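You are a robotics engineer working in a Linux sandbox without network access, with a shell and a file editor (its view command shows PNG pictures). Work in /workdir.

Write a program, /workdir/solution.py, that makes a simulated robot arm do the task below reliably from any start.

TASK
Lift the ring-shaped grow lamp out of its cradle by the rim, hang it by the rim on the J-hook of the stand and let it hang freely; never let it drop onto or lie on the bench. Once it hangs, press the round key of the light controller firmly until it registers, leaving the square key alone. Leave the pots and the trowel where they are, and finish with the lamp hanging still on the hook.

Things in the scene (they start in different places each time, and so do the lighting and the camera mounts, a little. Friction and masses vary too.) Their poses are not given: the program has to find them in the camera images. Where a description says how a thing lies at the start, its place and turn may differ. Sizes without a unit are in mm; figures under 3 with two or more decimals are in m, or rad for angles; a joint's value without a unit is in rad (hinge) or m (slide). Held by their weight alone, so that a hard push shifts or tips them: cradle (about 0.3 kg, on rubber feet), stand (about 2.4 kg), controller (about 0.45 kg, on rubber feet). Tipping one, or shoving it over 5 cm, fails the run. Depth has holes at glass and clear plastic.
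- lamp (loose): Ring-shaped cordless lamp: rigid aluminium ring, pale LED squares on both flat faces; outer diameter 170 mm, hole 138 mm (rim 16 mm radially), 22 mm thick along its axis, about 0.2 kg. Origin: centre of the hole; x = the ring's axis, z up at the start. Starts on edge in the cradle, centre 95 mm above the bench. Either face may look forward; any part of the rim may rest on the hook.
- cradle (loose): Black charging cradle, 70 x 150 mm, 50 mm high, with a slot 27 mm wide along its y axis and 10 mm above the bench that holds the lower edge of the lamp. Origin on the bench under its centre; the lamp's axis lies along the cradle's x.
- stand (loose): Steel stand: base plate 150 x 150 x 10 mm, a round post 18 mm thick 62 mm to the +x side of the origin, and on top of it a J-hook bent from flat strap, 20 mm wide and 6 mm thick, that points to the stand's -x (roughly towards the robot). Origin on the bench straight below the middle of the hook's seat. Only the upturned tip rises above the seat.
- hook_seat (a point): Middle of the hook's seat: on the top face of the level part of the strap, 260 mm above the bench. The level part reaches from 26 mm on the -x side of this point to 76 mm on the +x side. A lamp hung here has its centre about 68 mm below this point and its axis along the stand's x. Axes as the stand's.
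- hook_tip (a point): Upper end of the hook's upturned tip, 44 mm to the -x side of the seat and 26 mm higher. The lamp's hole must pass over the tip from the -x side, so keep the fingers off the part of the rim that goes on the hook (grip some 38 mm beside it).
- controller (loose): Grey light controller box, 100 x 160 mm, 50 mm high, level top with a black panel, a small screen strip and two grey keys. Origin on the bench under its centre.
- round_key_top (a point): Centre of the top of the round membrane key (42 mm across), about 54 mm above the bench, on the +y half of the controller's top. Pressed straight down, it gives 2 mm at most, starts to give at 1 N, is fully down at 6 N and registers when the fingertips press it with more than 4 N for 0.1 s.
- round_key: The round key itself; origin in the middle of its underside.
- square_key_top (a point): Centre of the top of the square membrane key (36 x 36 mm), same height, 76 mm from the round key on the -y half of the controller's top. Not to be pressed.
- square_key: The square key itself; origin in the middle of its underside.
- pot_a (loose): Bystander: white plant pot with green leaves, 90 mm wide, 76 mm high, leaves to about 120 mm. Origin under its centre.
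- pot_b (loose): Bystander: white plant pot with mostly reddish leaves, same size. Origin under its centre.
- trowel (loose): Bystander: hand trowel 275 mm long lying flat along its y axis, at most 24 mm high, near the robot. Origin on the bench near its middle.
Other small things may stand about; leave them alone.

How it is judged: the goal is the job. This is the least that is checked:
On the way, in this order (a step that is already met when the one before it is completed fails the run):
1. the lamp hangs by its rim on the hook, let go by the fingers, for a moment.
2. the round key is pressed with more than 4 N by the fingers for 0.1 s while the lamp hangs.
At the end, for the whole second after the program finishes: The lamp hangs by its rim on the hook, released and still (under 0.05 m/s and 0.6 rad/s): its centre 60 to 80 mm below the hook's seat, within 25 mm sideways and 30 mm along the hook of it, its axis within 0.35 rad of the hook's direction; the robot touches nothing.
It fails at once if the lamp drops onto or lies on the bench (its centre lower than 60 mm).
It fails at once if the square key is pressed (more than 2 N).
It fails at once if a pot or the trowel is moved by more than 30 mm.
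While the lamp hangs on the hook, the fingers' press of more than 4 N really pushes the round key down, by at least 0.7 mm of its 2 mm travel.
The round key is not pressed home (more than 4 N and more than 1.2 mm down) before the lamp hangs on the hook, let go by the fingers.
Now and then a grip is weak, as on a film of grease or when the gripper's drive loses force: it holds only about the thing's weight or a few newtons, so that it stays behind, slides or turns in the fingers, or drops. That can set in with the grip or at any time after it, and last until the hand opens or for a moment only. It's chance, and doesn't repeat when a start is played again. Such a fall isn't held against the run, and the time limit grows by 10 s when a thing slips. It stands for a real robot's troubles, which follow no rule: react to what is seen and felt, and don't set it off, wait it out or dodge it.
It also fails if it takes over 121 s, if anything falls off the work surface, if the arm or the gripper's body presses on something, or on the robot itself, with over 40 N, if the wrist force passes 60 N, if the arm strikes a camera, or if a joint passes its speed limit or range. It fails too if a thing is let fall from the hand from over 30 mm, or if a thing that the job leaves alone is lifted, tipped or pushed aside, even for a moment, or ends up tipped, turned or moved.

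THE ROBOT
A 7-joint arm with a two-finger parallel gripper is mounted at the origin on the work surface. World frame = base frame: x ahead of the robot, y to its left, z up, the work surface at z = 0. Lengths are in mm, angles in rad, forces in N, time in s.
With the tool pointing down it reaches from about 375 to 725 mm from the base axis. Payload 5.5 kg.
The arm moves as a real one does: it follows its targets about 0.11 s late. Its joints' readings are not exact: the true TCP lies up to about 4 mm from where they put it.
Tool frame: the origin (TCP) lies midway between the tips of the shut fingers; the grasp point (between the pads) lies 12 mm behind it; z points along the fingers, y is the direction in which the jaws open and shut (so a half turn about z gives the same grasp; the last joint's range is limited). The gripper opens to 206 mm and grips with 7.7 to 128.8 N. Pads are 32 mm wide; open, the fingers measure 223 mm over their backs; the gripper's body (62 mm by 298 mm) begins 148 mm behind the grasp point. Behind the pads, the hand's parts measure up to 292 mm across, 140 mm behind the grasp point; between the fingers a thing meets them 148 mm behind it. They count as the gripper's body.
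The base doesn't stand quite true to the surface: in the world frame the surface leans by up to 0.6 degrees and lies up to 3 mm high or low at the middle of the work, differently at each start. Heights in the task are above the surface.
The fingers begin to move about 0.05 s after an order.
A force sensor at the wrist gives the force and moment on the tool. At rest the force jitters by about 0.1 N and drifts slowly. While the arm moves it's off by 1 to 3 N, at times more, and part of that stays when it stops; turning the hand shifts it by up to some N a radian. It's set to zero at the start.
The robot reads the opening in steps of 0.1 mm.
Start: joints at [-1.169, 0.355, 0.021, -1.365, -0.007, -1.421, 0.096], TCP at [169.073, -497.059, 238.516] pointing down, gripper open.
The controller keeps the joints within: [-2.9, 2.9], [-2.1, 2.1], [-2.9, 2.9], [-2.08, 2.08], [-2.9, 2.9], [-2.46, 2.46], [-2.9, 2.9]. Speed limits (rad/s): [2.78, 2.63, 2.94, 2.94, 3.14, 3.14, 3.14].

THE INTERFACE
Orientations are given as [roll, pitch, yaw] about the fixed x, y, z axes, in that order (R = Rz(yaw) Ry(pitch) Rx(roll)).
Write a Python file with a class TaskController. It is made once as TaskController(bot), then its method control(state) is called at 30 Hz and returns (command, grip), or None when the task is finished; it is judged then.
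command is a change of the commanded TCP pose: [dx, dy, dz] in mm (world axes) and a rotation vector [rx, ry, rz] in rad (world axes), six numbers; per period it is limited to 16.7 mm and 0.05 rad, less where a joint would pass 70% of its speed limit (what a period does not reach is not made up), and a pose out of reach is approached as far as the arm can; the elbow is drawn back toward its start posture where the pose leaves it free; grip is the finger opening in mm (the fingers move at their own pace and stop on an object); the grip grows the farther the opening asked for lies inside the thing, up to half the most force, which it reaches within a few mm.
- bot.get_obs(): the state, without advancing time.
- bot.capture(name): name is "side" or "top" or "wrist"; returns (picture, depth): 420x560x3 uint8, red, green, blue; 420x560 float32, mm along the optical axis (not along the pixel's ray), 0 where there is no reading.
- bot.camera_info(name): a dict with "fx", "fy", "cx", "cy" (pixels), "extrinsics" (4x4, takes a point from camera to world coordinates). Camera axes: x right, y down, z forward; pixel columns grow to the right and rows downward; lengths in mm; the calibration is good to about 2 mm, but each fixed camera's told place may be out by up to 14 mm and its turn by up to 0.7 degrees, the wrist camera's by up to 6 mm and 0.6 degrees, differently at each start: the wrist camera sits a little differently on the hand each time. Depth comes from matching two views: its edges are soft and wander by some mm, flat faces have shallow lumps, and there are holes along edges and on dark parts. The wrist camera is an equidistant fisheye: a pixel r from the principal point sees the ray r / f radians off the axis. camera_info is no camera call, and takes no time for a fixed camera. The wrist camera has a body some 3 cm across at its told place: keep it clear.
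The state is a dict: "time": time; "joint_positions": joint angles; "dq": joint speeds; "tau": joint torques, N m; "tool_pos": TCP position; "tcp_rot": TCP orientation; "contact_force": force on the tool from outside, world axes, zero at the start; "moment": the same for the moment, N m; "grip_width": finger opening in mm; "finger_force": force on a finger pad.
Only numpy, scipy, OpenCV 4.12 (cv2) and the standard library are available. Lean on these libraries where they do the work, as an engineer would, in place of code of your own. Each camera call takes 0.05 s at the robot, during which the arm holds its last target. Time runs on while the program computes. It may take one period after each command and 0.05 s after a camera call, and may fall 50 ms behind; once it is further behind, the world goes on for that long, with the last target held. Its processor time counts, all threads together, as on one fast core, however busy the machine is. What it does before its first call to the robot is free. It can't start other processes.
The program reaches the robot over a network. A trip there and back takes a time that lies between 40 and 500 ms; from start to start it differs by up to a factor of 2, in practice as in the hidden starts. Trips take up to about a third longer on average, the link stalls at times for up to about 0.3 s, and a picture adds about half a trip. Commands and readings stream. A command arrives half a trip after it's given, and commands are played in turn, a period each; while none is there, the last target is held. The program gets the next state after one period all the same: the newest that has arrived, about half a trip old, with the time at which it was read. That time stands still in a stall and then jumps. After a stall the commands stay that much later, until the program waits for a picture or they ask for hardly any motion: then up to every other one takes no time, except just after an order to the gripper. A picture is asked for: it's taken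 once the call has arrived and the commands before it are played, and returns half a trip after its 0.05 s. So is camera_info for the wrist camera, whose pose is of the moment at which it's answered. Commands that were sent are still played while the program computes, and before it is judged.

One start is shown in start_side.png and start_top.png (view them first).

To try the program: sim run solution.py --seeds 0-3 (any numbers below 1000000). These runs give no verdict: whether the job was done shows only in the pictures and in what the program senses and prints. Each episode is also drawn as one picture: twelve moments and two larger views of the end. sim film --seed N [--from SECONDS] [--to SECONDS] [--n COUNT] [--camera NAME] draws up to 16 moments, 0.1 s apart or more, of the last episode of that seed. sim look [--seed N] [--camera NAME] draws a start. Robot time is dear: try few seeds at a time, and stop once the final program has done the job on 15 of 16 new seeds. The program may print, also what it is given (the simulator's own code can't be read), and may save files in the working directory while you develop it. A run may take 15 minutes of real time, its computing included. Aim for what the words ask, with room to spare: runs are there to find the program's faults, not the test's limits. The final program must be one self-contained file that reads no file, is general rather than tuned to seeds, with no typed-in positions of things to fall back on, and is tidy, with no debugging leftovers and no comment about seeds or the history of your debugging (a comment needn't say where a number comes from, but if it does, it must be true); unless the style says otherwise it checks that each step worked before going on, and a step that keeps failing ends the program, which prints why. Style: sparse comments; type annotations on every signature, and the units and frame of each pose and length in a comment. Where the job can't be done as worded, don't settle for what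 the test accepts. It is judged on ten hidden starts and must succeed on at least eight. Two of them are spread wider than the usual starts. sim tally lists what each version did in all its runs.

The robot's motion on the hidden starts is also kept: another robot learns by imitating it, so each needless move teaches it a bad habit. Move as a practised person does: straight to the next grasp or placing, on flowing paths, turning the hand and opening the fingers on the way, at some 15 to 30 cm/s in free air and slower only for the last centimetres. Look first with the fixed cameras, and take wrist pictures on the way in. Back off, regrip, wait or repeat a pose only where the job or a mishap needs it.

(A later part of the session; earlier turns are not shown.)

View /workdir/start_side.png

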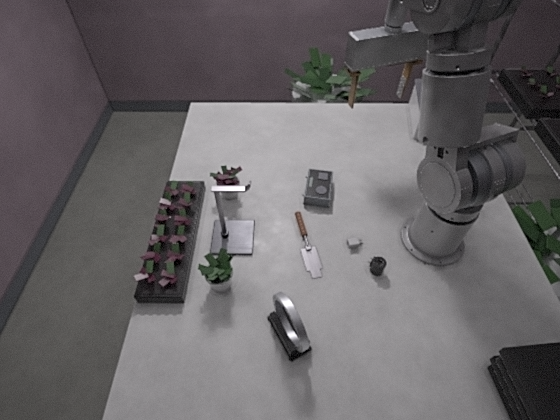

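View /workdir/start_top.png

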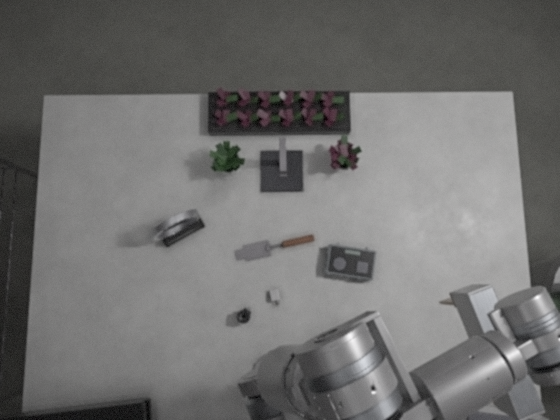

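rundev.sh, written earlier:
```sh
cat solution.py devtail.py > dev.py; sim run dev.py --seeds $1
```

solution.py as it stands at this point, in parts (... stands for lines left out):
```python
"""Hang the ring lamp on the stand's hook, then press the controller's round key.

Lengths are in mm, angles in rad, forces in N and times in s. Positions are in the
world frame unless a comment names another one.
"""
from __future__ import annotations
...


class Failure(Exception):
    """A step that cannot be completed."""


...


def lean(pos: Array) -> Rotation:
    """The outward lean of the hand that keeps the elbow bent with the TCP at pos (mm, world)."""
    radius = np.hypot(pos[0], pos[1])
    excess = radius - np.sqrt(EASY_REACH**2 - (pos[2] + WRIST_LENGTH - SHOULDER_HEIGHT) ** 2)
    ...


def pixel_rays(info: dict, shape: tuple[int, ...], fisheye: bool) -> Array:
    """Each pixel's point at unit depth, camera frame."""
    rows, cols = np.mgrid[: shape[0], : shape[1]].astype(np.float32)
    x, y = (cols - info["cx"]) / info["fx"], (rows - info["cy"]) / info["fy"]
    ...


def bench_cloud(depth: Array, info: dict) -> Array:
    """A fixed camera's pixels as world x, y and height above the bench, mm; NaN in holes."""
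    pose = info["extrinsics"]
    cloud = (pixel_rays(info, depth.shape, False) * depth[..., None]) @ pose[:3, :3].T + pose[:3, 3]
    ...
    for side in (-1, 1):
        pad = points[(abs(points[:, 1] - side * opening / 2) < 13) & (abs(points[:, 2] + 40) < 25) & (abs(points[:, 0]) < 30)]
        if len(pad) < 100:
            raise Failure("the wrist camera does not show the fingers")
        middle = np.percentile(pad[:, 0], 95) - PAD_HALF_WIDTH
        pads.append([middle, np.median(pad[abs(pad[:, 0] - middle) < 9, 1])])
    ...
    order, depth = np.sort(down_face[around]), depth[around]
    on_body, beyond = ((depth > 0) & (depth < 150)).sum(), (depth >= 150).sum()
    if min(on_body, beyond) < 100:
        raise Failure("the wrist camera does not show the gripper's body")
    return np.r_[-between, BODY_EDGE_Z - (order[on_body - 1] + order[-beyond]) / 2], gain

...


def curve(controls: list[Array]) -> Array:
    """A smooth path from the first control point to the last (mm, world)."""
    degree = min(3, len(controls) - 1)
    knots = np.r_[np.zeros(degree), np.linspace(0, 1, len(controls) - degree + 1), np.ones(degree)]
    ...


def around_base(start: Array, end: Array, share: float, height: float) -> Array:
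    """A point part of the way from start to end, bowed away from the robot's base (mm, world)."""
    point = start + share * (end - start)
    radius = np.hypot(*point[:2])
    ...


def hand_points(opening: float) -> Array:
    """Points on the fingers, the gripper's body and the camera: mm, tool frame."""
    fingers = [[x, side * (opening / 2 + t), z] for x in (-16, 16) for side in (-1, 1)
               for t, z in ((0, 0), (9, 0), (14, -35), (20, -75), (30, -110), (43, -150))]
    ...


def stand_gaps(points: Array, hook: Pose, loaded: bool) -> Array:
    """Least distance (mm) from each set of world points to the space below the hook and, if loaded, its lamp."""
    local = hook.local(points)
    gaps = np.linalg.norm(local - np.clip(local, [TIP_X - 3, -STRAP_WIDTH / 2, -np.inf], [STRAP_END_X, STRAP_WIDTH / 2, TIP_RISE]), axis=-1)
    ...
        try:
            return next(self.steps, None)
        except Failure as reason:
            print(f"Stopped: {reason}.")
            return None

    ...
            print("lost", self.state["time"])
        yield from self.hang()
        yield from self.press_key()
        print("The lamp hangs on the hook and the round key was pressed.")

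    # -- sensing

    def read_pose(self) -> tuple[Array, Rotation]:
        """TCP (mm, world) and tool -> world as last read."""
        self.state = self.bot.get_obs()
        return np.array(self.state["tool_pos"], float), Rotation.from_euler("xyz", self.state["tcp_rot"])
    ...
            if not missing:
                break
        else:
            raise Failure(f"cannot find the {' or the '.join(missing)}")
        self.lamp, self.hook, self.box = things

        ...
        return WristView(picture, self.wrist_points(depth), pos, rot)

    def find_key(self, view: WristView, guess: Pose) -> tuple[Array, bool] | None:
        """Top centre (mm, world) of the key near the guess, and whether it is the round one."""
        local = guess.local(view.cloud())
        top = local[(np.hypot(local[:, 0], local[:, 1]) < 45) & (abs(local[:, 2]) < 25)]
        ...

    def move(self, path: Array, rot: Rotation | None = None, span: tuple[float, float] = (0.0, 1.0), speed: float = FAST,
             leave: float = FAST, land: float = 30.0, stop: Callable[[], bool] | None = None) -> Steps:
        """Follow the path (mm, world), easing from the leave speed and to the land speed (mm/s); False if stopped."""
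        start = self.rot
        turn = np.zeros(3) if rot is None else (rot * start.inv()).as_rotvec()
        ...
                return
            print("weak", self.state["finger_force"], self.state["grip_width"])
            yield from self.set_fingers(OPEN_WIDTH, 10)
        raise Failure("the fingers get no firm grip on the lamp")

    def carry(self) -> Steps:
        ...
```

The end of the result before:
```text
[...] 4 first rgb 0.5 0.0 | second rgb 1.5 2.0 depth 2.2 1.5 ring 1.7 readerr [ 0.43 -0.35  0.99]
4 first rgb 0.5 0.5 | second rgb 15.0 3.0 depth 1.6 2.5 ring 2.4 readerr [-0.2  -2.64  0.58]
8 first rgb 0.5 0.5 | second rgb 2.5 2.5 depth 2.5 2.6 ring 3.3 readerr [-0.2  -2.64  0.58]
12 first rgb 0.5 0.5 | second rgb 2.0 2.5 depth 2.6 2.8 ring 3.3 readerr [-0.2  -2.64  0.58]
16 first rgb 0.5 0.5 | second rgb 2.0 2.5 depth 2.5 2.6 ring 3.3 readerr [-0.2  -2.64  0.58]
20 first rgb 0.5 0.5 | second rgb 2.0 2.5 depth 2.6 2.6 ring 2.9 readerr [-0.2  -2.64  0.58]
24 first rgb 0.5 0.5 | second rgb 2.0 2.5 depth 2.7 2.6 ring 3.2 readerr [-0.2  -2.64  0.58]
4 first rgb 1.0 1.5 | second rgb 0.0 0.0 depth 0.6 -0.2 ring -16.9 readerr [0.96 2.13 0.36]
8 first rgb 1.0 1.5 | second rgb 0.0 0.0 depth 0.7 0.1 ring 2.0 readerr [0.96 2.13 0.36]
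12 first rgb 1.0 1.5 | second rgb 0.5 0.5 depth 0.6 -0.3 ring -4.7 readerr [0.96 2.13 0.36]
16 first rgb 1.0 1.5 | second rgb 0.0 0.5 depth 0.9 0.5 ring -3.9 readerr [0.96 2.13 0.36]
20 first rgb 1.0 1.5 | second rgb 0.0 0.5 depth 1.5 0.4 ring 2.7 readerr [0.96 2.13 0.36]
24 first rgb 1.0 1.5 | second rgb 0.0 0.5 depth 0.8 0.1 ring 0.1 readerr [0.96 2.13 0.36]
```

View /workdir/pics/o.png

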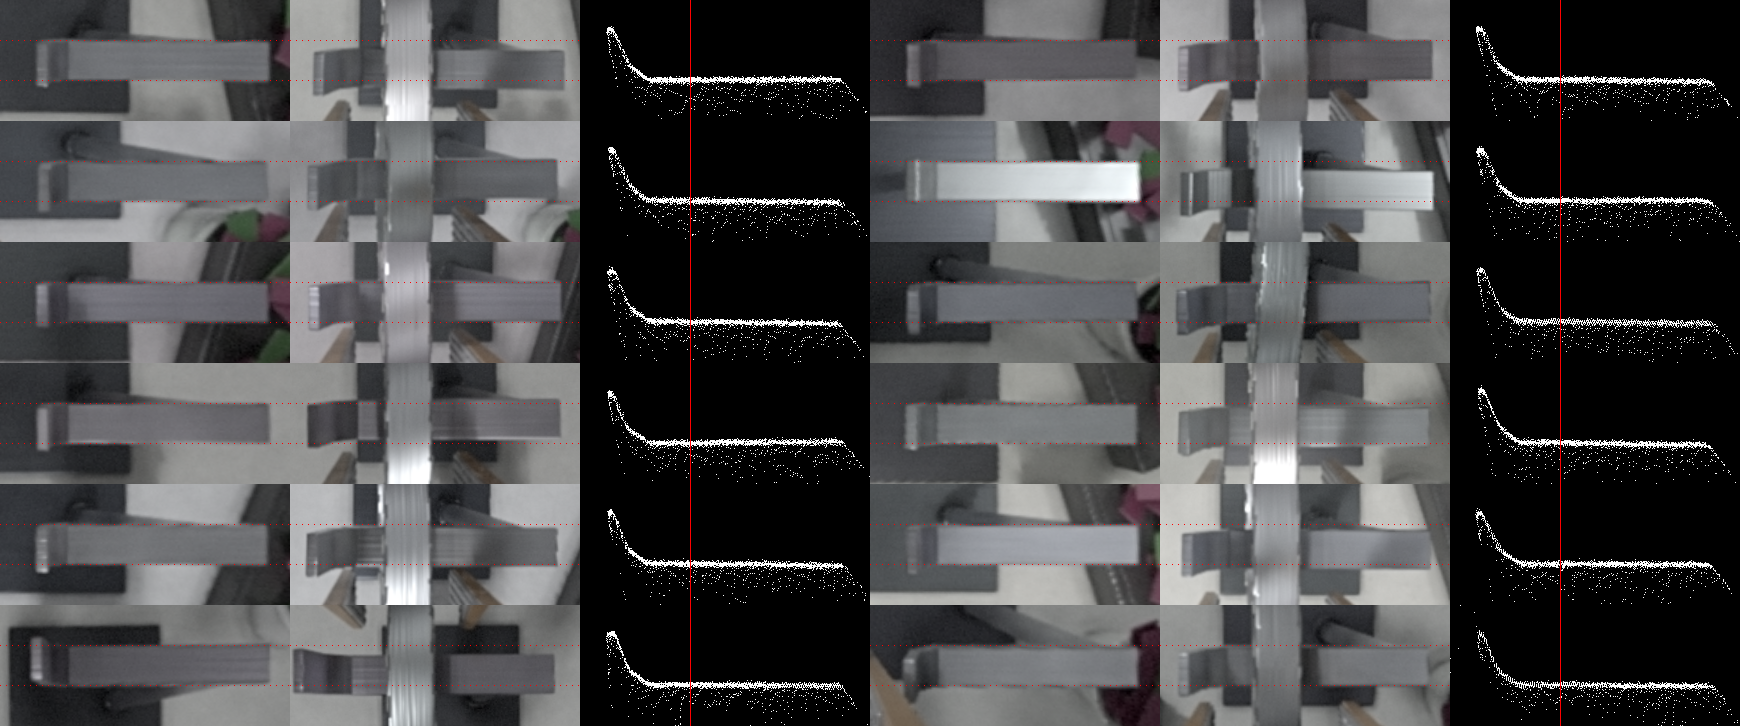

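```bash
cd /workdir; cat > solution.py <<'E'
"""Hang the ring lamp on the stand's hook, then press the controller's round key.

Lengths are in mm, angles in rad, forces in N and times in s.
"""
from __future__ import annotations

from dataclasses import dataclass
from typing import Any, Callable, Generator

import cv2
import numpy as np
from scipy.interpolate import BSpline
from scipy.ndimage import uniform_filter1d
from scipy.optimize import least_squares
from scipy.spatial.transform import Rotation

Array = np.ndarray
Command = tuple[Array, float]
Steps = Generator[Command, None, Any]

PERIOD = 1 / 30  # s
UP = np.array([0.0, 0.0, 1.0])  # world
TRIES = 4

# Lamp, mm.
RING_OUTER, RING_INNER, RING_THICK = 85.0, 69.0, 22.0
CRADLED_HEIGHT = 95.0  # centre above the bench
HANG_DROP = 68.3  # centre below the hook's seat

# Hook: mm, in the seat's frame.
SEAT_HEIGHT = 260.0  # above the bench
TIP_X, TIP_RISE, STRAP_END_X, STRAP_WIDTH = -44.0, 26.0, 76.0, 20.0
LEVEL_MIDDLE_X = 22.0  # middle of the stretch that looks level in a depth picture
FRONT_X = TIP_X - 42.0  # where the lamp pauses before the tip
OVER_TIP = TIP_RISE + 22.0  # how far the rim is raised to pass the tip

# Controller: mm, in its frame.
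BOX_WIDTH, BOX_LENGTH = 100.0, 160.0
KEY_HEIGHT, KEY_OFFSET, KEY_RADIUS, SQUARE_SIDE = 54.0, 38.0, 21.0, 36.0

# Hand: mm, tool frame.
PAD_HALF_WIDTH = 16.0
BODY_EDGE_Z = -167.0  # where the wrist camera sees the body's side face end
BODY_DEPTH = 115.0  # nearer wrist readings lie on the body
HOLD = np.array([42.0, 0.0, 32.0])  # centre of the gripped lamp, on the camera's side
BESIDE = 33.0  # least x of the hook's middle that keeps it clear of the fingers
OPEN_WIDTH, GRIP_WIDTH = 60.0, 10.0

# Arm, mm.
SHOULDER_HEIGHT = 333.0  # above the base
WRIST_LENGTH = 469.0  # wrist joint to TCP
EASY_REACH = 785.0  # shoulder to wrist joint with the elbow still well bent
WRIST_LIMIT = 2.6  # rad, last joint
FAST = 280.0  # mm/s
ACCEL = 600.0  # mm/s^2
TURN_RATE = 1.3  # rad/s


class Failure(Exception):
    """A step that cannot be completed."""


@dataclass
class Pose:
    """An upright thing: origin (mm) and heading of its x axis (rad), world frame."""

    pos: Array
    yaw: float

    def world(self, local: Any) -> Array:
        """Points in this frame -> world, mm."""
        return np.asarray(local, float) @ about_z(self.yaw).T + self.pos

    def local(self, world: Array) -> Array:
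        """World points -> this frame, mm."""
        return (world - self.pos) @ about_z(self.yaw)


@dataclass
class WristView:
    picture: Array
    grid: Array  # each pixel's point: mm, tool frame; NaN in holes and on the gripper's body
    pos: Array  # TCP: mm, world
    rot: Rotation  # tool -> world

    def world(self, points: Array) -> Array:
        """Tool frame -> world, mm."""
        return points @ self.rot.as_matrix().T + self.pos

    def points(self) -> Array:
        """The valid readings: mm, tool frame."""
        return self.grid[np.isfinite(self.grid[..., 2])]

    def cloud(self) -> Array:
        """The valid readings: mm, world."""
        return self.world(self.points())


def about_z(yaw: float) -> Array:
    c, s = np.cos(yaw), np.sin(yaw)
    return np.array([[c, -s, 0.0], [s, c, 0.0], [0.0, 0.0, 1.0]])


def wrap(angle: float, period: float) -> float:
    return (angle + period / 2) % period - period / 2


def azimuth(point: Array) -> float:
    return float(np.arctan2(point[1], point[0]))


def thinned(points: Array, most: int) -> Array:
    return points[:: len(points) // most + 1]


# ---------------------------------------------------------------- overview


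def pixel_rays(info: dict, shape: tuple[int, ...], fisheye: bool) -> Array:
    """Each pixel's point at unit depth, camera frame."""
    rows, cols = np.mgrid[: shape[0], : shape[1]].astype(np.float32)
    x, y = (cols - info["cx"]) / info["fx"], (rows - info["cy"]) / info["fy"]
    if fisheye:
        angle = np.hypot(x, y) + 1e-9
        stretch = np.tan(angle) / angle
        x, y = x * stretch, y * stretch
    return np.dstack([x, y, np.ones_like(x)])


def bench_grid(depth: Array, info: dict) -> Array:
    """A fixed camera's pixels as world x, y and height above the bench, mm; NaN in holes."""
    pose = info["extrinsics"]
    grid = (pixel_rays(info, depth.shape, False) * depth[..., None]) @ pose[:3, :3].T + pose[:3, 3]
    grid[depth <= 0] = np.nan
    sample = grid[::4, ::4].reshape(-1, 3)
    sample = sample[(sample[:, 0] > 200) & (np.hypot(sample[:, 0], sample[:, 1]) < 850) & (abs(sample[:, 2]) < 70)]
    design = np.c_[sample[:, :2], np.ones(len(sample))]
    plane = np.array([0.0, 0.0, np.median(sample[:, 2])])
    for band in (20.0, 10.0, 7.0):
        flat = abs(sample[:, 2] - design @ plane) < band
        plane = np.linalg.lstsq(design[flat], sample[flat, 2], rcond=None)[0]
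    grid[..., 2] -= grid[..., :2] @ plane[:2] + plane[2]
    return grid


def grown(mask: Array, size: int) -> Array:
    return cv2.dilate(mask.astype(np.uint8), np.ones((size, size), np.uint8)) > 0


def outline(points: Array) -> tuple[Array, float, float, float]:
    """Centre (mm), heading of the long side (rad), length and width (mm) of points seen from above."""
    mean = points[:, :2].mean(0)
    axes = np.linalg.svd(points[:, :2] - mean, full_matrices=False)[2]
    low, high = np.percentile((points[:, :2] - mean) @ axes.T, [2, 98], axis=0)
    return mean + (low + high) / 2 @ axes, azimuth(axes[0]), *(high - low)


def best_patch(grid: Array, mask: Array, join: int, size: tuple[float, float, float]) -> tuple[Array, float] | None:
    """Centre (mm, world) and heading (rad) of the patch in reach most like size: length, width, height in mm."""
    labels = cv2.connectedComponents(grown(mask, join).astype(np.uint8))[1]
    keep = mask & np.isfinite(grid[..., 2])
    points, labels = grid[keep], labels[keep]
    best, least = None, 1.0
    for label in np.flatnonzero(np.bincount(labels) >= 25):
        patch = points[labels == label]
        centre, heading, length, width = outline(patch)
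        misfit = np.linalg.norm((np.array([length, width, np.percentile(patch[:, 2], 85)]) - size) / [70, 45, 35])
        if misfit < least and centre[0] > 100 and 300 < np.hypot(*centre) < 820:
            best, least = (centre, heading), misfit
    return best


def spot_lamp(grid: Array) -> Pose | None:
    """Centre of the lamp standing on edge, good to a few cm."""
    height = grid[..., 2]
    top = CRADLED_HEIGHT + RING_OUTER
    found = best_patch(grid, (height > 140) & ~grown(height > top + 40, 7), 3, (130, 20, top - 3))
    return found and Pose(np.r_[found[0], CRADLED_HEIGHT], wrap(found[1] + np.pi / 2, np.pi))


def spot_hook(grid: Array) -> Pose | None:
    """The hook's seat, good to a few cm; its tip is the end towards the robot."""
    height = grid[..., 2]
    found = best_patch(grid, (height > SEAT_HEIGHT - 25) & ~grown(height > SEAT_HEIGHT + 70, 9), 5, (112, 18, SEAT_HEIGHT))
    if not found:
        return None
    outward = azimuth(found[0]) / 2
    middle = Pose(np.r_[found[0], SEAT_HEIGHT], outward + wrap(found[1] - outward, np.pi))
    return Pose(middle.world([-(TIP_X + STRAP_END_X) / 2, 0, 0]), middle.yaw)


def spot_box(grid: Array) -> Pose | None:
    """Middle of the controller's top, good to a few cm."""
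    level = (abs(grid[..., 2] - 50) < 18).astype(np.uint8)
    level = cv2.morphologyEx(level, cv2.MORPH_CLOSE, np.ones((3, 3), np.uint8))
    level = cv2.morphologyEx(level, cv2.MORPH_OPEN, cv2.getStructuringElement(cv2.MORPH_ELLIPSE, (15, 15)))
    found = best_patch(grid, level > 0, 1, (BOX_LENGTH - 12, BOX_WIDTH - 8, KEY_HEIGHT))
    return found and Pose(np.r_[found[0], KEY_HEIGHT], wrap(found[1] + np.pi / 2, np.pi))


# ---------------------------------------------------------------- close views


class WristCamera:
    """The wrist camera's mount and depth gain, corrected with its view of the open hand."""

    def __init__(self, info: dict, depth: Array, pos: Array, rot: Rotation, opening: float) -> None:
        """pos (mm, world), rot (tool -> world) and opening (mm) are the hand's when info and depth were read."""
        self.info = info
        to_tool = rot.inv().as_matrix()
        self.axes = to_tool @ info["extrinsics"][:3, :3]  # camera -> tool
        self.eye = to_tool @ (info["extrinsics"][:3, 3] - pos)  # mm, tool frame
        self.rays = (pixel_rays(info, depth.shape, True) @ self.axes.T).astype(np.float32)
        self.gain = 1.0
        self.centre_on_pads(depth, opening)
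        self.level_on_body(depth)

    def centre_on_pads(self, depth: Array, opening: float) -> None:
        points = self.grid(depth).reshape(-1, 3)
        points = points[(abs(points[:, 2] + 40) < 25) & (abs(points[:, 0]) < 30)]
        pads = []
        for side in (-1, 1):
            pad = points[abs(points[:, 1] - side * opening / 2) < 13]
            if len(pad) < 100:
                raise Failure("the wrist camera does not show the fingers")
            middle = np.percentile(pad[:, 0], 95) - PAD_HALF_WIDTH
            pads.append([middle, np.median(pad[abs(pad[:, 0] - middle) < 9, 1])])
        self.gain = float(opening / (pads[1][1] - pads[0][1]))
        self.eye[:2] = (self.eye[:2] - np.mean(pads, axis=0)) * self.gain

    def level_on_body(self, depth: Array) -> None:
        facing = (abs(self.rays[..., 1]) < 0.3) & (self.rays[..., 0] < -0.1)
        rays, depth = self.rays[facing], depth[facing] * self.gain
        face = np.median((rays[:, 0] * depth)[(depth > 62) & (depth < 90)])
        down_face = rays[:, 2] * face / rays[:, 0]
        around = abs(down_face + self.eye[2] - BODY_EDGE_Z) < 25
        order, depth = np.sort(down_face[around]), depth[around]
        on_body, beyond = ((depth > 0) & (depth < 150)).sum(), (depth >= 150).sum()
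        if min(on_body, beyond) < 100:
            raise Failure("the wrist camera does not show the gripper's body")
        self.eye[2] = BODY_EDGE_Z - (order[on_body - 1] + order[-beyond]) / 2

    def grid(self, depth: Array) -> Array:
        """Each pixel's point: mm, tool frame; NaN in holes and on the gripper's body."""
        return self.rays * np.where(depth > BODY_DEPTH, self.gain * depth, np.nan)[..., None] + self.eye.astype(np.float32)

    def rectify(self, view: WristView, plane: Pose, half: int) -> Array:
        """The grey picture of the plane's x and y within half (mm) of its origin, 1 mm a pixel."""
        y, x = np.mgrid[-half : half + 1, -half : half + 1]
        seen = ((plane.world(np.dstack([x, y, 0 * x])) - view.pos) @ view.rot.as_matrix() - self.eye) @ self.axes
        off_axis = np.hypot(seen[..., 0], seen[..., 1]) + 1e-9
        scale = np.arctan2(off_axis, seen[..., 2]) / off_axis
        cols = self.info["cx"] + self.info["fx"] * scale * seen[..., 0]
        rows = self.info["cy"] + self.info["fy"] * scale * seen[..., 1]
        grey = cv2.cvtColor(view.picture, cv2.COLOR_RGB2GRAY).astype(np.float32)
        return cv2.remap(grey, cols.astype(np.float32), rows.astype(np.float32), cv2.INTER_LINEAR)


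def vote_circle(points: Array, guess: Array, reach: float) -> Array:
    """The centre within reach of the guess whose rim passes through most of the 2D points, mm."""
    steps = np.arange(-reach, reach + 1, 3.0)
    centres = guess + np.stack(np.meshgrid(steps, steps), -1).reshape(-1, 2)
    some = thinned(points, 150)
    radii = np.hypot(some[:, 0] - centres[:, :1], some[:, 1] - centres[:, 1:])
    return centres[(abs(radii - RING_OUTER) < 2.5).sum(1).argmax()]


def fit_ring(cloud: Array, guess: Pose, reach: float) -> Pose | None:
    """The upright lamp whose outer band shows in the cloud (mm, world) within reach (mm) of the guess."""
    local = guess.local(cloud)
    local = local[(abs(local[:, 0]) < RING_THICK / 2 + reach) & (abs(local[:, 1]) < RING_OUTER + reach)
                  & (local[:, 2] > 38) & (local[:, 2] < RING_OUTER + 25)]
    if len(local) < 200:
        return None
    local = thinned(local, 1500)
    centre = vote_circle(local[:, 1:], np.zeros(2), reach)
    band = local[abs(np.hypot(*(local[:, 1:] - centre).T) - RING_OUTER) < 5]
    if len(band) < 100:
        return None
    axial_weight = 0.1

    def misfit(pose: Array, points: Array) -> Array:
        p = Pose(pose[:3], pose[3]).local(points)
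        return np.r_[np.hypot(p[:, 1], p[:, 2]) - RING_OUTER, axial_weight * p[:, 0]]

    pose = np.r_[np.median(band[:, 0]), centre, 0.0]
    for margin in (12.0, 5.0, 3.0):
        radial, axial = misfit(pose, local).reshape(2, -1)
        band = local[(abs(radial) < 4) & (abs(axial) < axial_weight * (RING_THICK / 2 + margin))]
        if len(band) < 100:
            return None
        pose = least_squares(misfit, pose, args=(band,), loss="soft_l1", f_scale=1.5, x_scale=[1, 1, 1, 0.02], max_nfev=8).x
    return Pose(guess.world(pose[:3]), guess.yaw + pose[3]) if np.ptp(band[:, 1]) > 70 else None


def fit_held_ring(points: Array) -> Array | None:
    """Centre of the lamp between the jaws; both it and the points in mm, tool frame."""
    band = points[(abs(points[:, 1]) < 7) & (points[:, 0] > PAD_HALF_WIDTH + 5) & (abs(points[:, 2]) < 135)][:, ::2]
    if len(band) < 100:
        return None
    centre = vote_circle(band, np.array([20.0, 40.0]), 60.0)
    band = thinned(band[abs(np.hypot(*(band - centre).T) - RING_OUTER) < 4], 600)
    if len(band) < 80 or np.ptp(band[:, 0]) < 25:
        return None
    centre = least_squares(lambda c: np.hypot(*(band - c).T) - RING_OUTER, centre, loss="soft_l1", max_nfev=10).x
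    return np.array([centre[0], 0.0, centre[1]])


def fit_hook(cloud: Array, guess: Pose) -> Pose | None:
    """The empty hook's seat in the cloud (mm, world)."""
    local = guess.local(cloud)
    local = local[(abs(local[:, 0] - LEVEL_MIDDLE_X) < 85) & (abs(local[:, 1]) < 50) & (abs(local[:, 2]) < 16)]
    middle = local[abs(local[:, 0] - LEVEL_MIDDLE_X) < 25]
    if len(middle) < 150:
        return None
    _, side, level = np.median(middle, axis=0)
    strap = local[(abs(local[:, 2] - level) < 3.5) & (abs(local[:, 1] - side) < 24)]
    centre, heading, length, width = outline(strap)
    if not (75 < length < 130 and 10 < width < 30):
        return None
    yaw = wrap(heading, np.pi)
    seat = Pose(np.r_[centre, level], yaw).world([-LEVEL_MIDDLE_X, 0, 0])
    return Pose(guess.world(seat), guess.yaw + yaw)


def refit_seat(cloud: Array, hook: Pose) -> Pose | None:
    """The seat, placed sideways and in height by the strap on both sides of the lamp (cloud: mm, world)."""
    local = hook.local(cloud)
    local = local[(abs(local[:, 1]) < 20) & (abs(local[:, 2]) < 7)]
    sides = []
    for middle in (-20.0, 22.0):
        strap = local[abs(local[:, 0] - middle) < 6]
        if len(strap) < 60:
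            return None
        level = np.median(strap[:, 2])
        sides.append([np.percentile(strap[abs(strap[:, 2] - level) < 3, 1], [10, 90]).mean(), level])
    return Pose(hook.world([0, (sides[0][0] + sides[1][0]) / 2, sides[1][1]]), hook.yaw)


def fit_key(camera: WristCamera, view: WristView, guess: Pose) -> tuple[Array, bool] | None:
    """Top centre (mm, world) of the key near the guess, and whether it is the round one."""
    local = guess.local(view.cloud())
    local = local[(np.hypot(local[:, 0], local[:, 1]) < 50) & (abs(local[:, 2]) < 25)]
    if len(local) < 200:
        return None
    level, search, half = np.median(local[:, 2]), 34, 26
    flat = camera.rectify(view, Pose(guess.pos + level * UP, guess.yaw), search + half)
    y, x = np.mgrid[-half : half + 1, -half : half + 1]
    matches = []
    for inside in (KEY_RADIUS - np.hypot(x, y), SQUARE_SIDE / 2 - np.maximum(abs(x), abs(y))):
        template = cv2.GaussianBlur(np.clip(inside + 0.5, 0, 1).astype(np.float32), (0, 0), 1.0)
        matches.append(cv2.minMaxLoc(cv2.matchTemplate(flat, template, cv2.TM_CCOEFF_NORMED))[1::2])
    score, corner = max(matches)
    centre = np.array(corner) - search
    cap = local[np.hypot(*(local[:, :2] - centre).T) < 14, 2]
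    if score < 0.6 or len(cap) < 30:
        return None
    return guess.world([*centre, np.median(cap)]), matches[0] > matches[1]


# ---------------------------------------------------------------- paths


def hand_down(yaw: float) -> Rotation:
    """Tool -> world for a hand that points down with its x axis at yaw (rad)."""
    return Rotation.from_euler("xyz", [np.pi, 0.0, yaw])


def lean(pos: Array) -> Rotation:
    """The outward lean of the hand that keeps the elbow bent with the TCP at pos (mm, world)."""
    radius = np.hypot(pos[0], pos[1])
    excess = radius - np.sqrt(EASY_REACH**2 - (pos[2] + WRIST_LENGTH - SHOULDER_HEIGHT) ** 2)
    angle = 8.0 * np.logaddexp(0.0, excess / 8.0) / WRIST_LENGTH
    return Rotation.from_rotvec(angle * np.array([pos[1], -pos[0], 0.0]) / radius)


def tcp_for(target: Array, rot: Rotation, point: Array) -> Array:
    """The TCP (mm, world) that puts a point (mm, tool frame) at the target (mm, world), lean included."""
    return target - (lean(target - rot.apply(point)) * rot).apply(point)


def resting_height(off_centre: float) -> float:
    """The lamp's centre relative to the seat (mm) when it rests off_centre (mm) to one side."""
    return -float(np.sqrt(RING_INNER**2 - (abs(off_centre) + STRAP_WIDTH / 2) ** 2))


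def curve(controls: list[Array]) -> Array:
    """A smooth path from the first control point to the last (mm, world)."""
    degree = min(3, len(controls) - 1)
    knots = np.r_[np.zeros(degree), np.linspace(0, 1, len(controls) - degree + 1), np.ones(degree)]
    return BSpline(knots, np.array(controls), degree)(np.linspace(0, 1, 160))


def around_base(start: Array, end: Array, share: float, height: float) -> Array:
    """A point part of the way from start to end, bowed away from the robot's base (mm, world)."""
    point = start + share * (end - start)
    least = min(np.hypot(*start[:2]), np.hypot(*end[:2]), 470.0)
    return np.r_[point[:2] * max(1.0, least / np.hypot(*point[:2])), height]


def arc_length(path: Array) -> Array:
    return np.r_[0.0, np.cumsum(np.linalg.norm(np.diff(path, axis=0), axis=1) + 1e-6)]


def turn_share(path: Array, span: tuple[float, float]) -> Array:
    """How much of the hand's turn is done at each point; it turns within span (mm along the path)."""
    along = arc_length(path)
    end = min(span[1], along[-1])
    start = min(span[0], end / 2)
    u = np.clip((along - start) / (end - start), 0, 1)
    return u * u * (3 - 2 * u)


def schedule(path: Array, turned: Array, limit: Array) -> Array:
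    """Distance along the path (mm) at each period, given the angle turned (rad) and speed limit (mm/s)."""
    along = arc_length(path)
    bend = np.linalg.norm(np.gradient(np.gradient(path, along, axis=0), along, axis=0), axis=1)
    turning = abs(np.gradient(turned, along))
    limit = np.minimum.reduce([limit, np.sqrt(ACCEL / (bend + 1e-9)), TURN_RATE / (turning + 1e-9)])
    limit[[0, -1]] = 0.0
    speed = np.sqrt((limit**2 + 2 * ACCEL * abs(along - along[:, None])).min(1))
    times = np.r_[0.0, np.cumsum(2 * np.diff(along) / (speed[1:] + speed[:-1]))]
    ticks = np.arange(-1, np.ceil(times[-1] / PERIOD) + 3) * PERIOD
    return uniform_filter1d(np.interp(ticks, times, along), 5, mode="nearest")


def hand_points(opening: float) -> Array:
    """Points on the fingers, the gripper's body and the camera: mm, tool frame."""
    fingers = [[x, side * (opening / 2 + thick), z] for x in (-PAD_HALF_WIDTH, PAD_HALF_WIDTH) for side in (-1, 1)
               for thick, z in ((0, 0), (9, 0), (14, -35), (20, -75), (30, -110), (43, -150))]
    body = [[x, y, -152] for x in (-31, 31) for y in np.linspace(-149, 149, 15)]
    return np.array(fingers + body + [[85, 0, -235], [85, 35, -235]], float)


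def lamp_points() -> Array:
    """Points on the gripped lamp: mm, tool frame."""
    angles = np.linspace(0, 2 * np.pi, 20, endpoint=False)
    return HOLD + [[RING_OUTER * np.cos(a), side * RING_THICK / 2, RING_OUTER * np.sin(a)] for a in angles for side in (-1, 1)]


def swept(path: Array, start: Rotation, end: Rotation, span: tuple[float, float], points: Array) -> Array:
    """Where tool-frame points are (mm, world) at every fourth point of the TCP's path."""
    turns = Rotation.from_rotvec(turn_share(path, span)[::4, None] * (end * start.inv()).as_rotvec()) * start
    return path[::4, None] + points @ turns.as_matrix().transpose(0, 2, 1)


def stand_gaps(points: Array, hook: Pose, loaded: bool) -> Array:
    """Least distance (mm) from each set of world points to the space below the hook and, if loaded, its lamp."""
    local = hook.local(points)
    inside = np.clip(local, [TIP_X - 3, -STRAP_WIDTH / 2, -np.inf], [STRAP_END_X, STRAP_WIDTH / 2, TIP_RISE])
    gaps = np.linalg.norm(local - inside, axis=-1)
    if loaded:
        radial = np.hypot(local[..., 1], np.maximum(local[..., 2] + HANG_DROP, 0)) - RING_OUTER
        axial = abs(local[..., 0]) - RING_THICK / 2
        gaps = np.minimum(gaps, np.hypot(np.maximum(radial, 0), np.maximum(axial, 0)))
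    return gaps.min(-1)


# ---------------------------------------------------------------- the task

WHOLE_WAY = (0.0, np.inf)
ONCE_CLEAR = (70.0, np.inf)  # mm along a path that starts beside something


class TaskController:
    camera: WristCamera
    lamp: Pose  # centre, while it stands on edge
    hook: Pose  # seat
    box: Pose  # middle of the controller's top
    side: float  # the hand's yaw relative to the lamp's axis, rad

    def __init__(self, bot: Any) -> None:
        self.bot = bot
        self.state: dict = {}
        self.pos = np.zeros(3)  # commanded TCP: mm, world
        self.rot = self.sent = Rotation.identity()  # commanded tool -> world, without and with the lean
        self.grip = 0.0  # commanded opening, mm
        self.steps = self.job()

    def control(self, state: dict) -> Command | None:
        self.state = state
        try:
            return next(self.steps, None)
        except Failure as reason:
            print(f"Stopped: {reason}.")
            return None

    def job(self) -> Steps:
        self.look_around()
        for attempt in range(TRIES):
            yield from self.pick_up(attempt == 0)
            if (yield from self.carry()) and (yield from self.thread()):
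                break
            print("The lamp slipped out of the fingers.")
            yield from self.find_lamp_again()
        else:
            raise Failure("the lamp keeps slipping out of the fingers")
        yield from self.let_hang()
        key = yield from self.find_round_key()
        yield from self.press(key)
        print("The lamp hangs on the hook and the round key was pressed.")

    # -- sensing

    def read_pose(self) -> tuple[Array, Rotation]:
        """TCP (mm, world) and tool -> world as last read."""
        self.state = self.bot.get_obs()
        return np.array(self.state["tool_pos"], float), Rotation.from_euler("xyz", self.state["tcp_rot"])

    def overview(self, name: str) -> Array:
        return bench_grid(self.bot.capture(name)[1], self.bot.camera_info(name))

    def look(self) -> Steps:
        yield from self.hold(2)
        picture, depth = self.bot.capture("wrist")
        pos, rot = self.read_pose()
        if np.linalg.norm(pos - self.pos) > 6 or (rot * self.sent.inv()).magnitude() > 0.025:
            self.pos, self.sent = pos, rot  # the arm did not get all the way
        return WristView(picture, self.camera.grid(depth), pos, rot)

    def look_for(self, what: str, fit: Callable[[WristView], Any]) -> Steps:
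        """Take wrist pictures until fit finds something; returns the view and the find."""
        for _ in range(TRIES):
            view = yield from self.look()
            found = fit(view)
            if found is not None:
                return view, found
        raise Failure(f"the wrist camera does not show {what}")

    def lamp_lost(self) -> bool:
        return self.state["grip_width"] < RING_THICK - 5

    # -- moving

    def step(self, pos: Array, rot: Rotation) -> Command:
        """The command that takes the TCP's target to pos (mm, world) and rot (tool -> world)."""
        sent = lean(pos) * rot
        change = np.r_[pos - self.pos, (sent * self.sent.inv()).as_rotvec()]
        self.pos, self.rot, self.sent = pos, rot, sent
        return change, self.grip

    def hold(self, periods: int) -> Steps:
        for _ in range(periods):
            yield np.zeros(6), self.grip

    def move(self, path: Array, rot: Rotation | None = None, span: tuple[float, float] = WHOLE_WAY, speed: float = FAST,
             leave: float = FAST, land: float = 30.0, stop: Callable[[], bool] | None = None) -> Steps:
        """Follow the path (mm, world), easing from the leave speed and to the land speed (mm/s); False if stopped."""
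        start = self.rot
        turn = np.zeros(3) if rot is None else (rot * start.inv()).as_rotvec()
        share, along = turn_share(path, span), arc_length(path)
        limit = np.minimum(speed, np.minimum(leave + 8 * along, land + 6 * (along[-1] - along)))
        progress = schedule(path, share * np.linalg.norm(turn), limit)
        tick, pace, braking = 0.0, 1.0, False
        while pace > 0 and tick <= len(progress) - 1:
            at = np.interp(tick, np.arange(len(progress)), progress)
            *pos, turned = (np.interp(at, along, column) for column in (*path.T, share))
            yield self.step(np.array(pos), Rotation.from_rotvec(turned * turn) * start)
            braking = braking or bool(stop and stop())
            pace -= 0.125 * braking
            tick += pace
        return not braking

    def set_fingers(self, opening: float, periods: int) -> Steps:
        for width in np.linspace(self.grip, opening, periods + 1)[1:]:
            self.grip = float(width)
            yield from self.hold(1)

    def pinch(self) -> Steps:
        """Close on the rim until the grip is firm."""
        for _ in range(TRIES):
            yield from self.set_fingers(GRIP_WIDTH, 10)
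            for _ in range(40):
                if self.state["finger_force"] > 40 and abs(self.state["grip_width"] - RING_THICK) < 4:
                    return
                yield from self.hold(1)
            print("The grip is not firm; gripping again.")
            yield from self.set_fingers(OPEN_WIDTH, 10)
        raise Failure("the fingers get no firm grip on the lamp")

    # -- the steps of the job

    def look_around(self) -> None:
        for _ in range(TRIES):
            grid = self.overview("top")
            things = {"lamp": spot_lamp(grid), "hook": spot_hook(grid), "controller": spot_box(grid)}
            missing = [name for name, thing in things.items() if thing is None]
            if not missing:
                break
        else:
            raise Failure(f"cannot find the {' or the '.join(missing)}")
        self.lamp, self.hook, self.box = things.values()
        info, depth = self.bot.camera_info("wrist"), self.bot.capture("wrist")[1]
        self.pos, self.rot = self.read_pose()
        self.sent, self.grip = self.rot, self.state["grip_width"]
        self.camera = WristCamera(info, depth, self.pos, self.rot, self.grip)

    def choose_side(self) -> float:
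        """The hand's yaw relative to the lamp's axis (rad): the smaller turn, if the last joint allows it."""
        def wrist(side: float) -> float:
            return max(abs(azimuth(thing.pos) - thing.yaw - side) for thing in (self.lamp, self.hook))

        now = self.rot.as_euler("xyz")[2]
        nearer = min(-np.pi / 2, np.pi / 2, key=lambda side: abs(self.lamp.yaw + side - now))
        return nearer if wrist(nearer) <= max(WRIST_LIMIT, wrist(-nearer)) else -nearer

    def reach_over_lamp(self) -> Steps:
        rot = hand_down(self.lamp.yaw + self.side)
        above = self.lamp.pos - rot.apply(HOLD) + 105 * UP
        for height in max(self.pos[2], above[2]) + np.arange(0.0, 150.0, 15.0):
            path = curve([self.pos, *(around_base(self.pos, above, share, height) for share in (0.15, 0.5, 0.95)), above])
            gaps = stand_gaps(swept(path, self.rot, rot, WHOLE_WAY, hand_points(OPEN_WIDTH)), self.hook, False)
            if gaps.min() > min(45, gaps[0] - 5, gaps[-1] - 5):
                break
        self.grip = OPEN_WIDTH
        # Half a turn goes the way that the last joint has room for.
        yaw = self.rot.as_euler("xyz")[2]
        yield from self.move(path, rot)

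    def pick_up(self, first: bool) -> Steps:
        self.side = self.choose_side()
        yield from self.reach_over_lamp()
        _, lamp = yield from self.look_for("the lamp", lambda view: fit_ring(view.cloud(), self.lamp, 36.0))
        if first:
            shift = (lamp.pos - self.lamp.pos) * [1, 1, 0]  # the top camera's error, much the same for all things
            self.hook.pos += shift
            self.box.pos += shift
        self.lamp = lamp
        rot = hand_down(lamp.yaw + self.side)
        grasp = tcp_for(lamp.pos, rot, HOLD)
        yield from self.move(curve([self.pos, grasp + 85 * UP, grasp + 60 * UP, grasp]), rot, (0.0, 55.0), land=20.0)
        yield from self.pinch()

    def carry(self) -> Steps:
        """Lift the lamp out and bring it before the hook's tip; False if it slips out."""
        rot = hand_down(self.hook.yaw + self.side)
        start, front = self.pos, tcp_for(self.hook.world([FRONT_X, 0, OVER_TIP - HANG_DROP]), rot, HOLD)
        load = np.vstack([lamp_points(), hand_points(RING_THICK)])
        for back in np.arange(0.0, 240.0, 20.0):
            lead = about_z(self.hook.yaw) @ [-back, 0, 0]
            path = curve([start, start + 50 * UP, start + 90 * UP, around_base(start, front + lead, 0.15, front[2]) + 0.5 * lead,
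                          around_base(start, front + lead, 0.7, front[2]) + 0.3 * lead, front])
            gaps = stand_gaps(swept(path, self.rot, rot, ONCE_CLEAR, load), self.hook, False)
            if gaps.min() > min(25, gaps[0] - 3):
                break
        return (yield from self.move(path, rot, ONCE_CLEAR, leave=30.0, stop=self.lamp_lost))

    def find_lamp_again(self) -> Steps:
        view = yield from self.look()
        lamp = spot_lamp(view.world(view.grid)) or spot_lamp(self.overview("side")) or spot_lamp(self.overview("top"))
        if lamp is not None:
            self.lamp = lamp
        elif np.linalg.norm((self.pos - self.lamp.pos)[:2]) > 250:
            raise Failure("the lamp fell and no longer stands on edge")

    def seat_aim(self, held: Array) -> tuple[Array, float]:
        """The point of the hand (mm, tool frame) to centre under the hook, and its resting height (mm, seat frame).

        That is the lamp's centre, unless the lamp has turned so that the fingers would meet the hook.
        """
        off_centre = min(max(BESIDE - held[0], 0.0), 45.0)
        return held + [off_centre, 0, 0], resting_height(off_centre)

    def thread(self) -> Steps:
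        """Pass the hole over the tip and lower the rim to just above the seat; False if the lamp is gone."""
        view, self.hook = yield from self.look_for("the hook", lambda view: fit_hook(view.cloud(), self.hook))
        held = fit_held_ring(view.points())
        if self.lamp_lost():
            return False
        if held is None:
            raise Failure("the wrist camera does not show the lamp in the fingers")
        print("held", held.round(1), "hook", self.hook.pos.round(1))
        rot = hand_down(self.hook.yaw + self.side)
        aim, resting = self.seat_aim(held)
        over = resting + OVER_TIP
        way = [(FRONT_X + 4, over), (TIP_X - 22, over), (TIP_X + 8, over), (-8, over - 4), (0, over - 28), (0, resting + 1.5)]
        path = curve([self.pos, *(tcp_for(self.hook.world([x, 0, z]), rot, aim) for x, z in way)])
        yield from self.move(path, rot, (0.0, 45.0), 150.0, land=6.0)
        return True

    def centre_on_seat(self) -> Steps:
        """Bring the rim squarely onto the seat, or it rocks for long; False if the grip does not allow that."""
        for _ in range(TRIES):
            view, self.hook = yield from self.look_for("the hook through the lamp", lambda view: refit_seat(view.cloud(), self.hook))
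            held = fit_held_ring(view.points())
            if held is None or self.lamp_lost():
                return False
            aim, resting = self.seat_aim(held)
            _, aside, height = self.hook.local(view.world(aim))
            centred = aim[0] - held[0] < 1.0
            print("seat", held.round(1), round(aside, 1), round(height - resting, 1))
            if abs(aside) < (2.0 if centred else 6.0) and height - resting < 4.0:
                return centred
            change = about_z(self.hook.yaw) @ [0, -aside, resting + 1.5 - height]
            yield from self.move(curve([self.pos, self.pos + change]), speed=60.0, land=8.0)
            yield from self.hold(3)
        return False

    def let_hang(self) -> Steps:
        for _ in range(TRIES):
            centred = yield from self.centre_on_seat()
            yield from self.set_fingers(OPEN_WIDTH, 5)
            hanging = Pose(self.hook.world([0, 0, -HANG_DROP]), self.hook.yaw)
            _, lamp = yield from self.look_for("the lamp on the hook", lambda view: fit_ring(view.cloud(), hanging, 30.0))
            along, aside, height = hanging.local(lamp.pos)
            print("hung", hanging.local(lamp.pos).round(1), round(lamp.yaw - hanging.yaw, 3), self.state["grip_width"])
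            if centred and abs(along) < 12 and abs(aside) < 4 and abs(height) < 6 and abs(lamp.yaw - hanging.yaw) < 0.15:
                return
            print("The lamp does not hang still; steadying it.")
            rot = hand_down(self.hook.yaw + self.side)
            yield from self.move(curve([self.pos, tcp_for(hanging.world([along, 0, 0]), rot, HOLD + [5, 0, 0])]), rot, speed=120.0)
            yield from self.pinch()
        raise Failure("the lamp does not come to rest on the hook")

    def press_attitude(self, key: Array) -> Rotation:
        """The least turn of the hand that keeps it clear of the stand and lamp at the key (mm, world)."""
        now = self.rot.as_euler("xyz")[2]
        yaws = [now + turn for turn in sorted(np.linspace(-1.6, 1.6, 17), key=abs) if abs(azimuth(key) - now - turn) < WRIST_LIMIT]
        gaps = np.array([stand_gaps(key + hand_down(yaw).apply(hand_points(0)), self.hook, True) for yaw in yaws])
        if gaps.max() < 12:
            raise Failure("the stand leaves the hand no room at the key")
        return hand_down(yaws[np.minimum(gaps, 50).argmax()])

    def reach_over_key(self, key: Array) -> Steps:
        """Draw the fingers off the lamp, shut them and stop where the camera sees the key (mm, world)."""
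        rot = self.press_attitude(key)
        start, above = self.pos, key + rot.apply([-28, 0, -100])
        aside = self.rot.apply([-1.0, 0.0, 0.0])
        aside *= np.clip(0.2 * aside @ (above - start), 0.0, 45.0)
        for top in start[2] + np.arange(35.0, 160.0, 10.0):
            out = np.r_[(start + 1.5 * aside)[:2], top]
            path = curve([start, np.r_[(start + 0.7 * aside)[:2], top - 20], out, around_base(out, above, 0.4, top),
                          around_base(out, above, 0.9, (top + above[2]) / 2), above])
            gaps = stand_gaps(swept(path, self.rot, rot, ONCE_CLEAR, hand_points(OPEN_WIDTH)), self.hook, True)
            if (gaps > np.minimum(3 + 0.15 * arc_length(path)[::4], 25)).all():
                break
        print("retreat", top.round(), gaps[8:].min().round())
        for command in self.move(path, rot, ONCE_CLEAR, leave=60.0):
            if stand_gaps(self.pos[None], self.hook, True) > 45:
                self.grip = 0.0
            yield command

    def find_round_key(self) -> Steps:
        """Returns the round key's top centre (mm, world), with the shut fingers above it."""
        for half in (1, -1):
            guess = Pose(self.box.world([0, half * KEY_OFFSET, 0]), self.box.yaw)
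            yield from self.reach_over_key(guess.pos)
            _, (top, is_round) = yield from self.look_for("a key", lambda view: fit_key(self.camera, view, guess))
            if is_round:
                return top
        raise Failure("neither key looks round")

    def press(self, key: Array) -> Steps:
        """Press the key (top centre: mm, world) home and let it up again."""
        unloaded = self.state["contact_force"][2]
        yield from self.move(curve([self.pos, key + 60 * UP, key + 30 * UP, key + 2.5 * UP]), land=8.0)
        since = None
        while since is None or self.state["time"] - since < 0.15:
            force = self.state["contact_force"][2] - unloaded
            touching = self.state["finger_force"] > 0.3
            if touching and force > 6.5:
                since = since or self.state["time"]
                yield from self.hold(1)
                continue
            if self.pos[2] < key[2] - 10:
                yield from self.move(curve([self.pos, self.pos + 40 * UP]))
                raise Failure("the fingers do not feel the round key")
            # Readings come late, so the target leads them by little more than the travel the key has left.
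            since = None
            lead = 0.5 + np.clip((6 - force) / 2.5 if touching else 2.0, 0, 1.8)
            rate = np.clip((self.pos[2] - self.state["tool_pos"][2] + lead) / PERIOD, 0.6, 7.0)
            yield self.step(self.pos - rate * PERIOD * UP, self.rot)
        print("pressed", round(self.state["tool_pos"][2] - key[2], 2), force.round(1))
        yield from self.move(curve([self.pos, self.pos + 40 * UP]))
E
sh rundev.sh 12-19
```

```text
seed 12: ran (18.86 s)
  peaks (forces smoothed over 0.04 s; joint_speed as a share of its limit): {'wrist_N': 13.13, 'joint_speed': 0.4}
  printed:
    held [43.3  0.  32.6] hook [635.8 -16.2 260.2]
    seat [43.3  0.  32.6] 0.4 2.0
    hung [-1.  -0.4 -0.9] 0.005 59.706
    retreat 261.0 19.0
    pressed -2.46 11.1
    The lamp hangs on the hook and the round key was pressed.
    log /workdir/data/r21613_17176.pkl
seed 13: ran (20.63 s)
  peaks (forces smoothed over 0.04 s; joint_speed as a share of its limit): {'wrist_N': 12.85, 'joint_speed': 0.31}
  printed:
    held [41.6  0.  33.6] hook [516.5 -60.  258.4]
    seat [41.4  0.  33.6] -2.2 2.7
    seat [41.4  0.  33.5] -0.1 0.1
    hung [ 0.2  0.3 -0.9] 0.012 59.599
    retreat 259.0 19.0
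    pressed -3.59 8.4
    The lamp hangs on the hook and the round key was pressed.
    log /workdir/data/r21617_17178.pkl
seed 14: ran (20.52 s)
  peaks (forces smoothed over 0.04 s; joint_speed as a share of its limit): {'wrist_N': 12.47, 'joint_speed': 0.23}
  printed:
    held [36.9  0.  32.2] hook [ 595.4 -329.5  259.2]
    seat [36.7  0.  32.2] -0.0 1.7
    hung [-0.5  2.4 -1.3] 0.008 59.385
    retreat 260.0 19.0
    pressed -2.46 8.6
    The lamp hangs on the hook and the round key was pressed.
    log /workdir/data/r21615_17182.pkl
seed 15: ran (21.17 s)
  peaks (forces smoothed over 0.04 s; joint_speed as a share of its limit): {'wrist_N': 22.3, 'joint_speed': 0.34}
  printed:
    held [44.8  0.  31.6] hook [ 541.5 -310.7  251.9]
    seat [44.9  0.  31.6] 0.8 1.2
    hung [ 0.8  1.8 -0.9] -0.01 59.706
    retreat 312.0 23.0
    pressed -1.24 21.1
    The lamp hangs on the hook and the round key was pressed.
    log /workdir/data/r21621_17184.pkl
seed 16: ran (17.91 s)
  peaks (forces smoothed over 0.04 s; joint_speed as a share of its limit): {'wrist_N': 20.6, 'joint_speed': 0.23}
  printed:
    held [41.2  0.  28.8] hook [645.4 -10.8 259.8]
    seat [41.2  0.  28.8] 1.5 1.7
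    hung [-0.3 -0.4 -0.7] 0.028 59.492
    retreat 257.0 19.0
    pressed -2.65 18.0
    The lamp hangs on the hook and the round key was pressed.
    log /workdir/data/r21637_18607.pkl
seed 17: ran (23.3 s)
  peaks (forces smoothed over 0.04 s; joint_speed as a share of its limit): {'wrist_N': 15.45, 'joint_speed': 0.29}
  printed:
    held [36.3  0.  32.3] hook [ 488.3 -342.   255.3]
    seat [36.3  0.  32.3] -1.6 0.1
    hung [-0.6  4.3  0.7] -0.006 59.278
    The lamp does not hang still; steadying it.
    seat [46.4  0.  32.7] 0.4 -0.6
    hung [-1.1  3.  -0.7] 0.007 59.385
    retreat 254.0 20.0
    pressed -2.64 8.1
    The lamp hangs on the hook and the round key was pressed.
    log /workdir/data/r21644_18654.pkl
seed 18: ran (23.4 s)
  peaks (forces smoothed over 0.04 s; joint_speed as a share of its limit): {'wrist_N': 16.63, 'joint_speed': 0.33}
  printed:
    held [37.6  0.  31.7] hook [ 421.1 -437.8  257.3]
    seat [37.8  0.  31.6] -0.8 -0.7
    hung [-0.1  4.5 -1.2] 0.031 59.385
    The lamp does not hang still; steadying it.
    seat [46.5  0.  33.4] 0.6 -0.8
    hung [-1.4  2.1 -1.2] -0.016 59.385
    retreat 257.0 19.0
    pressed -2.6 13.7
    The lamp hangs on the hook and the round key was pressed.
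    log /workdir/data/r21651_18811.pkl
seed 19: ran (22.53 s)
  peaks (forces smoothed over 0.04 s; joint_speed as a share of its limit): {'wrist_N': 11.99, 'joint_speed': 0.29}
  printed:
    held [39.3  0.  32.7] hook [ 573.8 -281.4  257.3]
    seat [39.4  0.  32.7] -2.0 2.4
    seat [39.4  0.  32.6] -1.1 -0.4
    hung [-0.7  1.6 -0.5] 0.016 59.706
    retreat 257.0 20.0
    pressed -3.63 8.1
    The lamp hangs on the hook and the round key was pressed.
    log /workdir/data/r21654_19016.pkl
seed 12 drawn, picture: /workdir/pics/film_26_12.png
seed 13 drawn, picture: /workdir/pics/film_26_13.png
seed 14 drawn, picture: /workdir/pics/film_26_14.png
seed 15 drawn, picture: /workdir/pics/film_26_15.png
seed 16 drawn, picture: /workdir/pics/film_26_16.png
seed 17 drawn, picture: /workdir/pics/film_26_17.png
seed 18 drawn, picture: /workdir/pics/film_26_18.png
seed 19 drawn, picture: /workdir/pics/film_26_19.png
8 run
```

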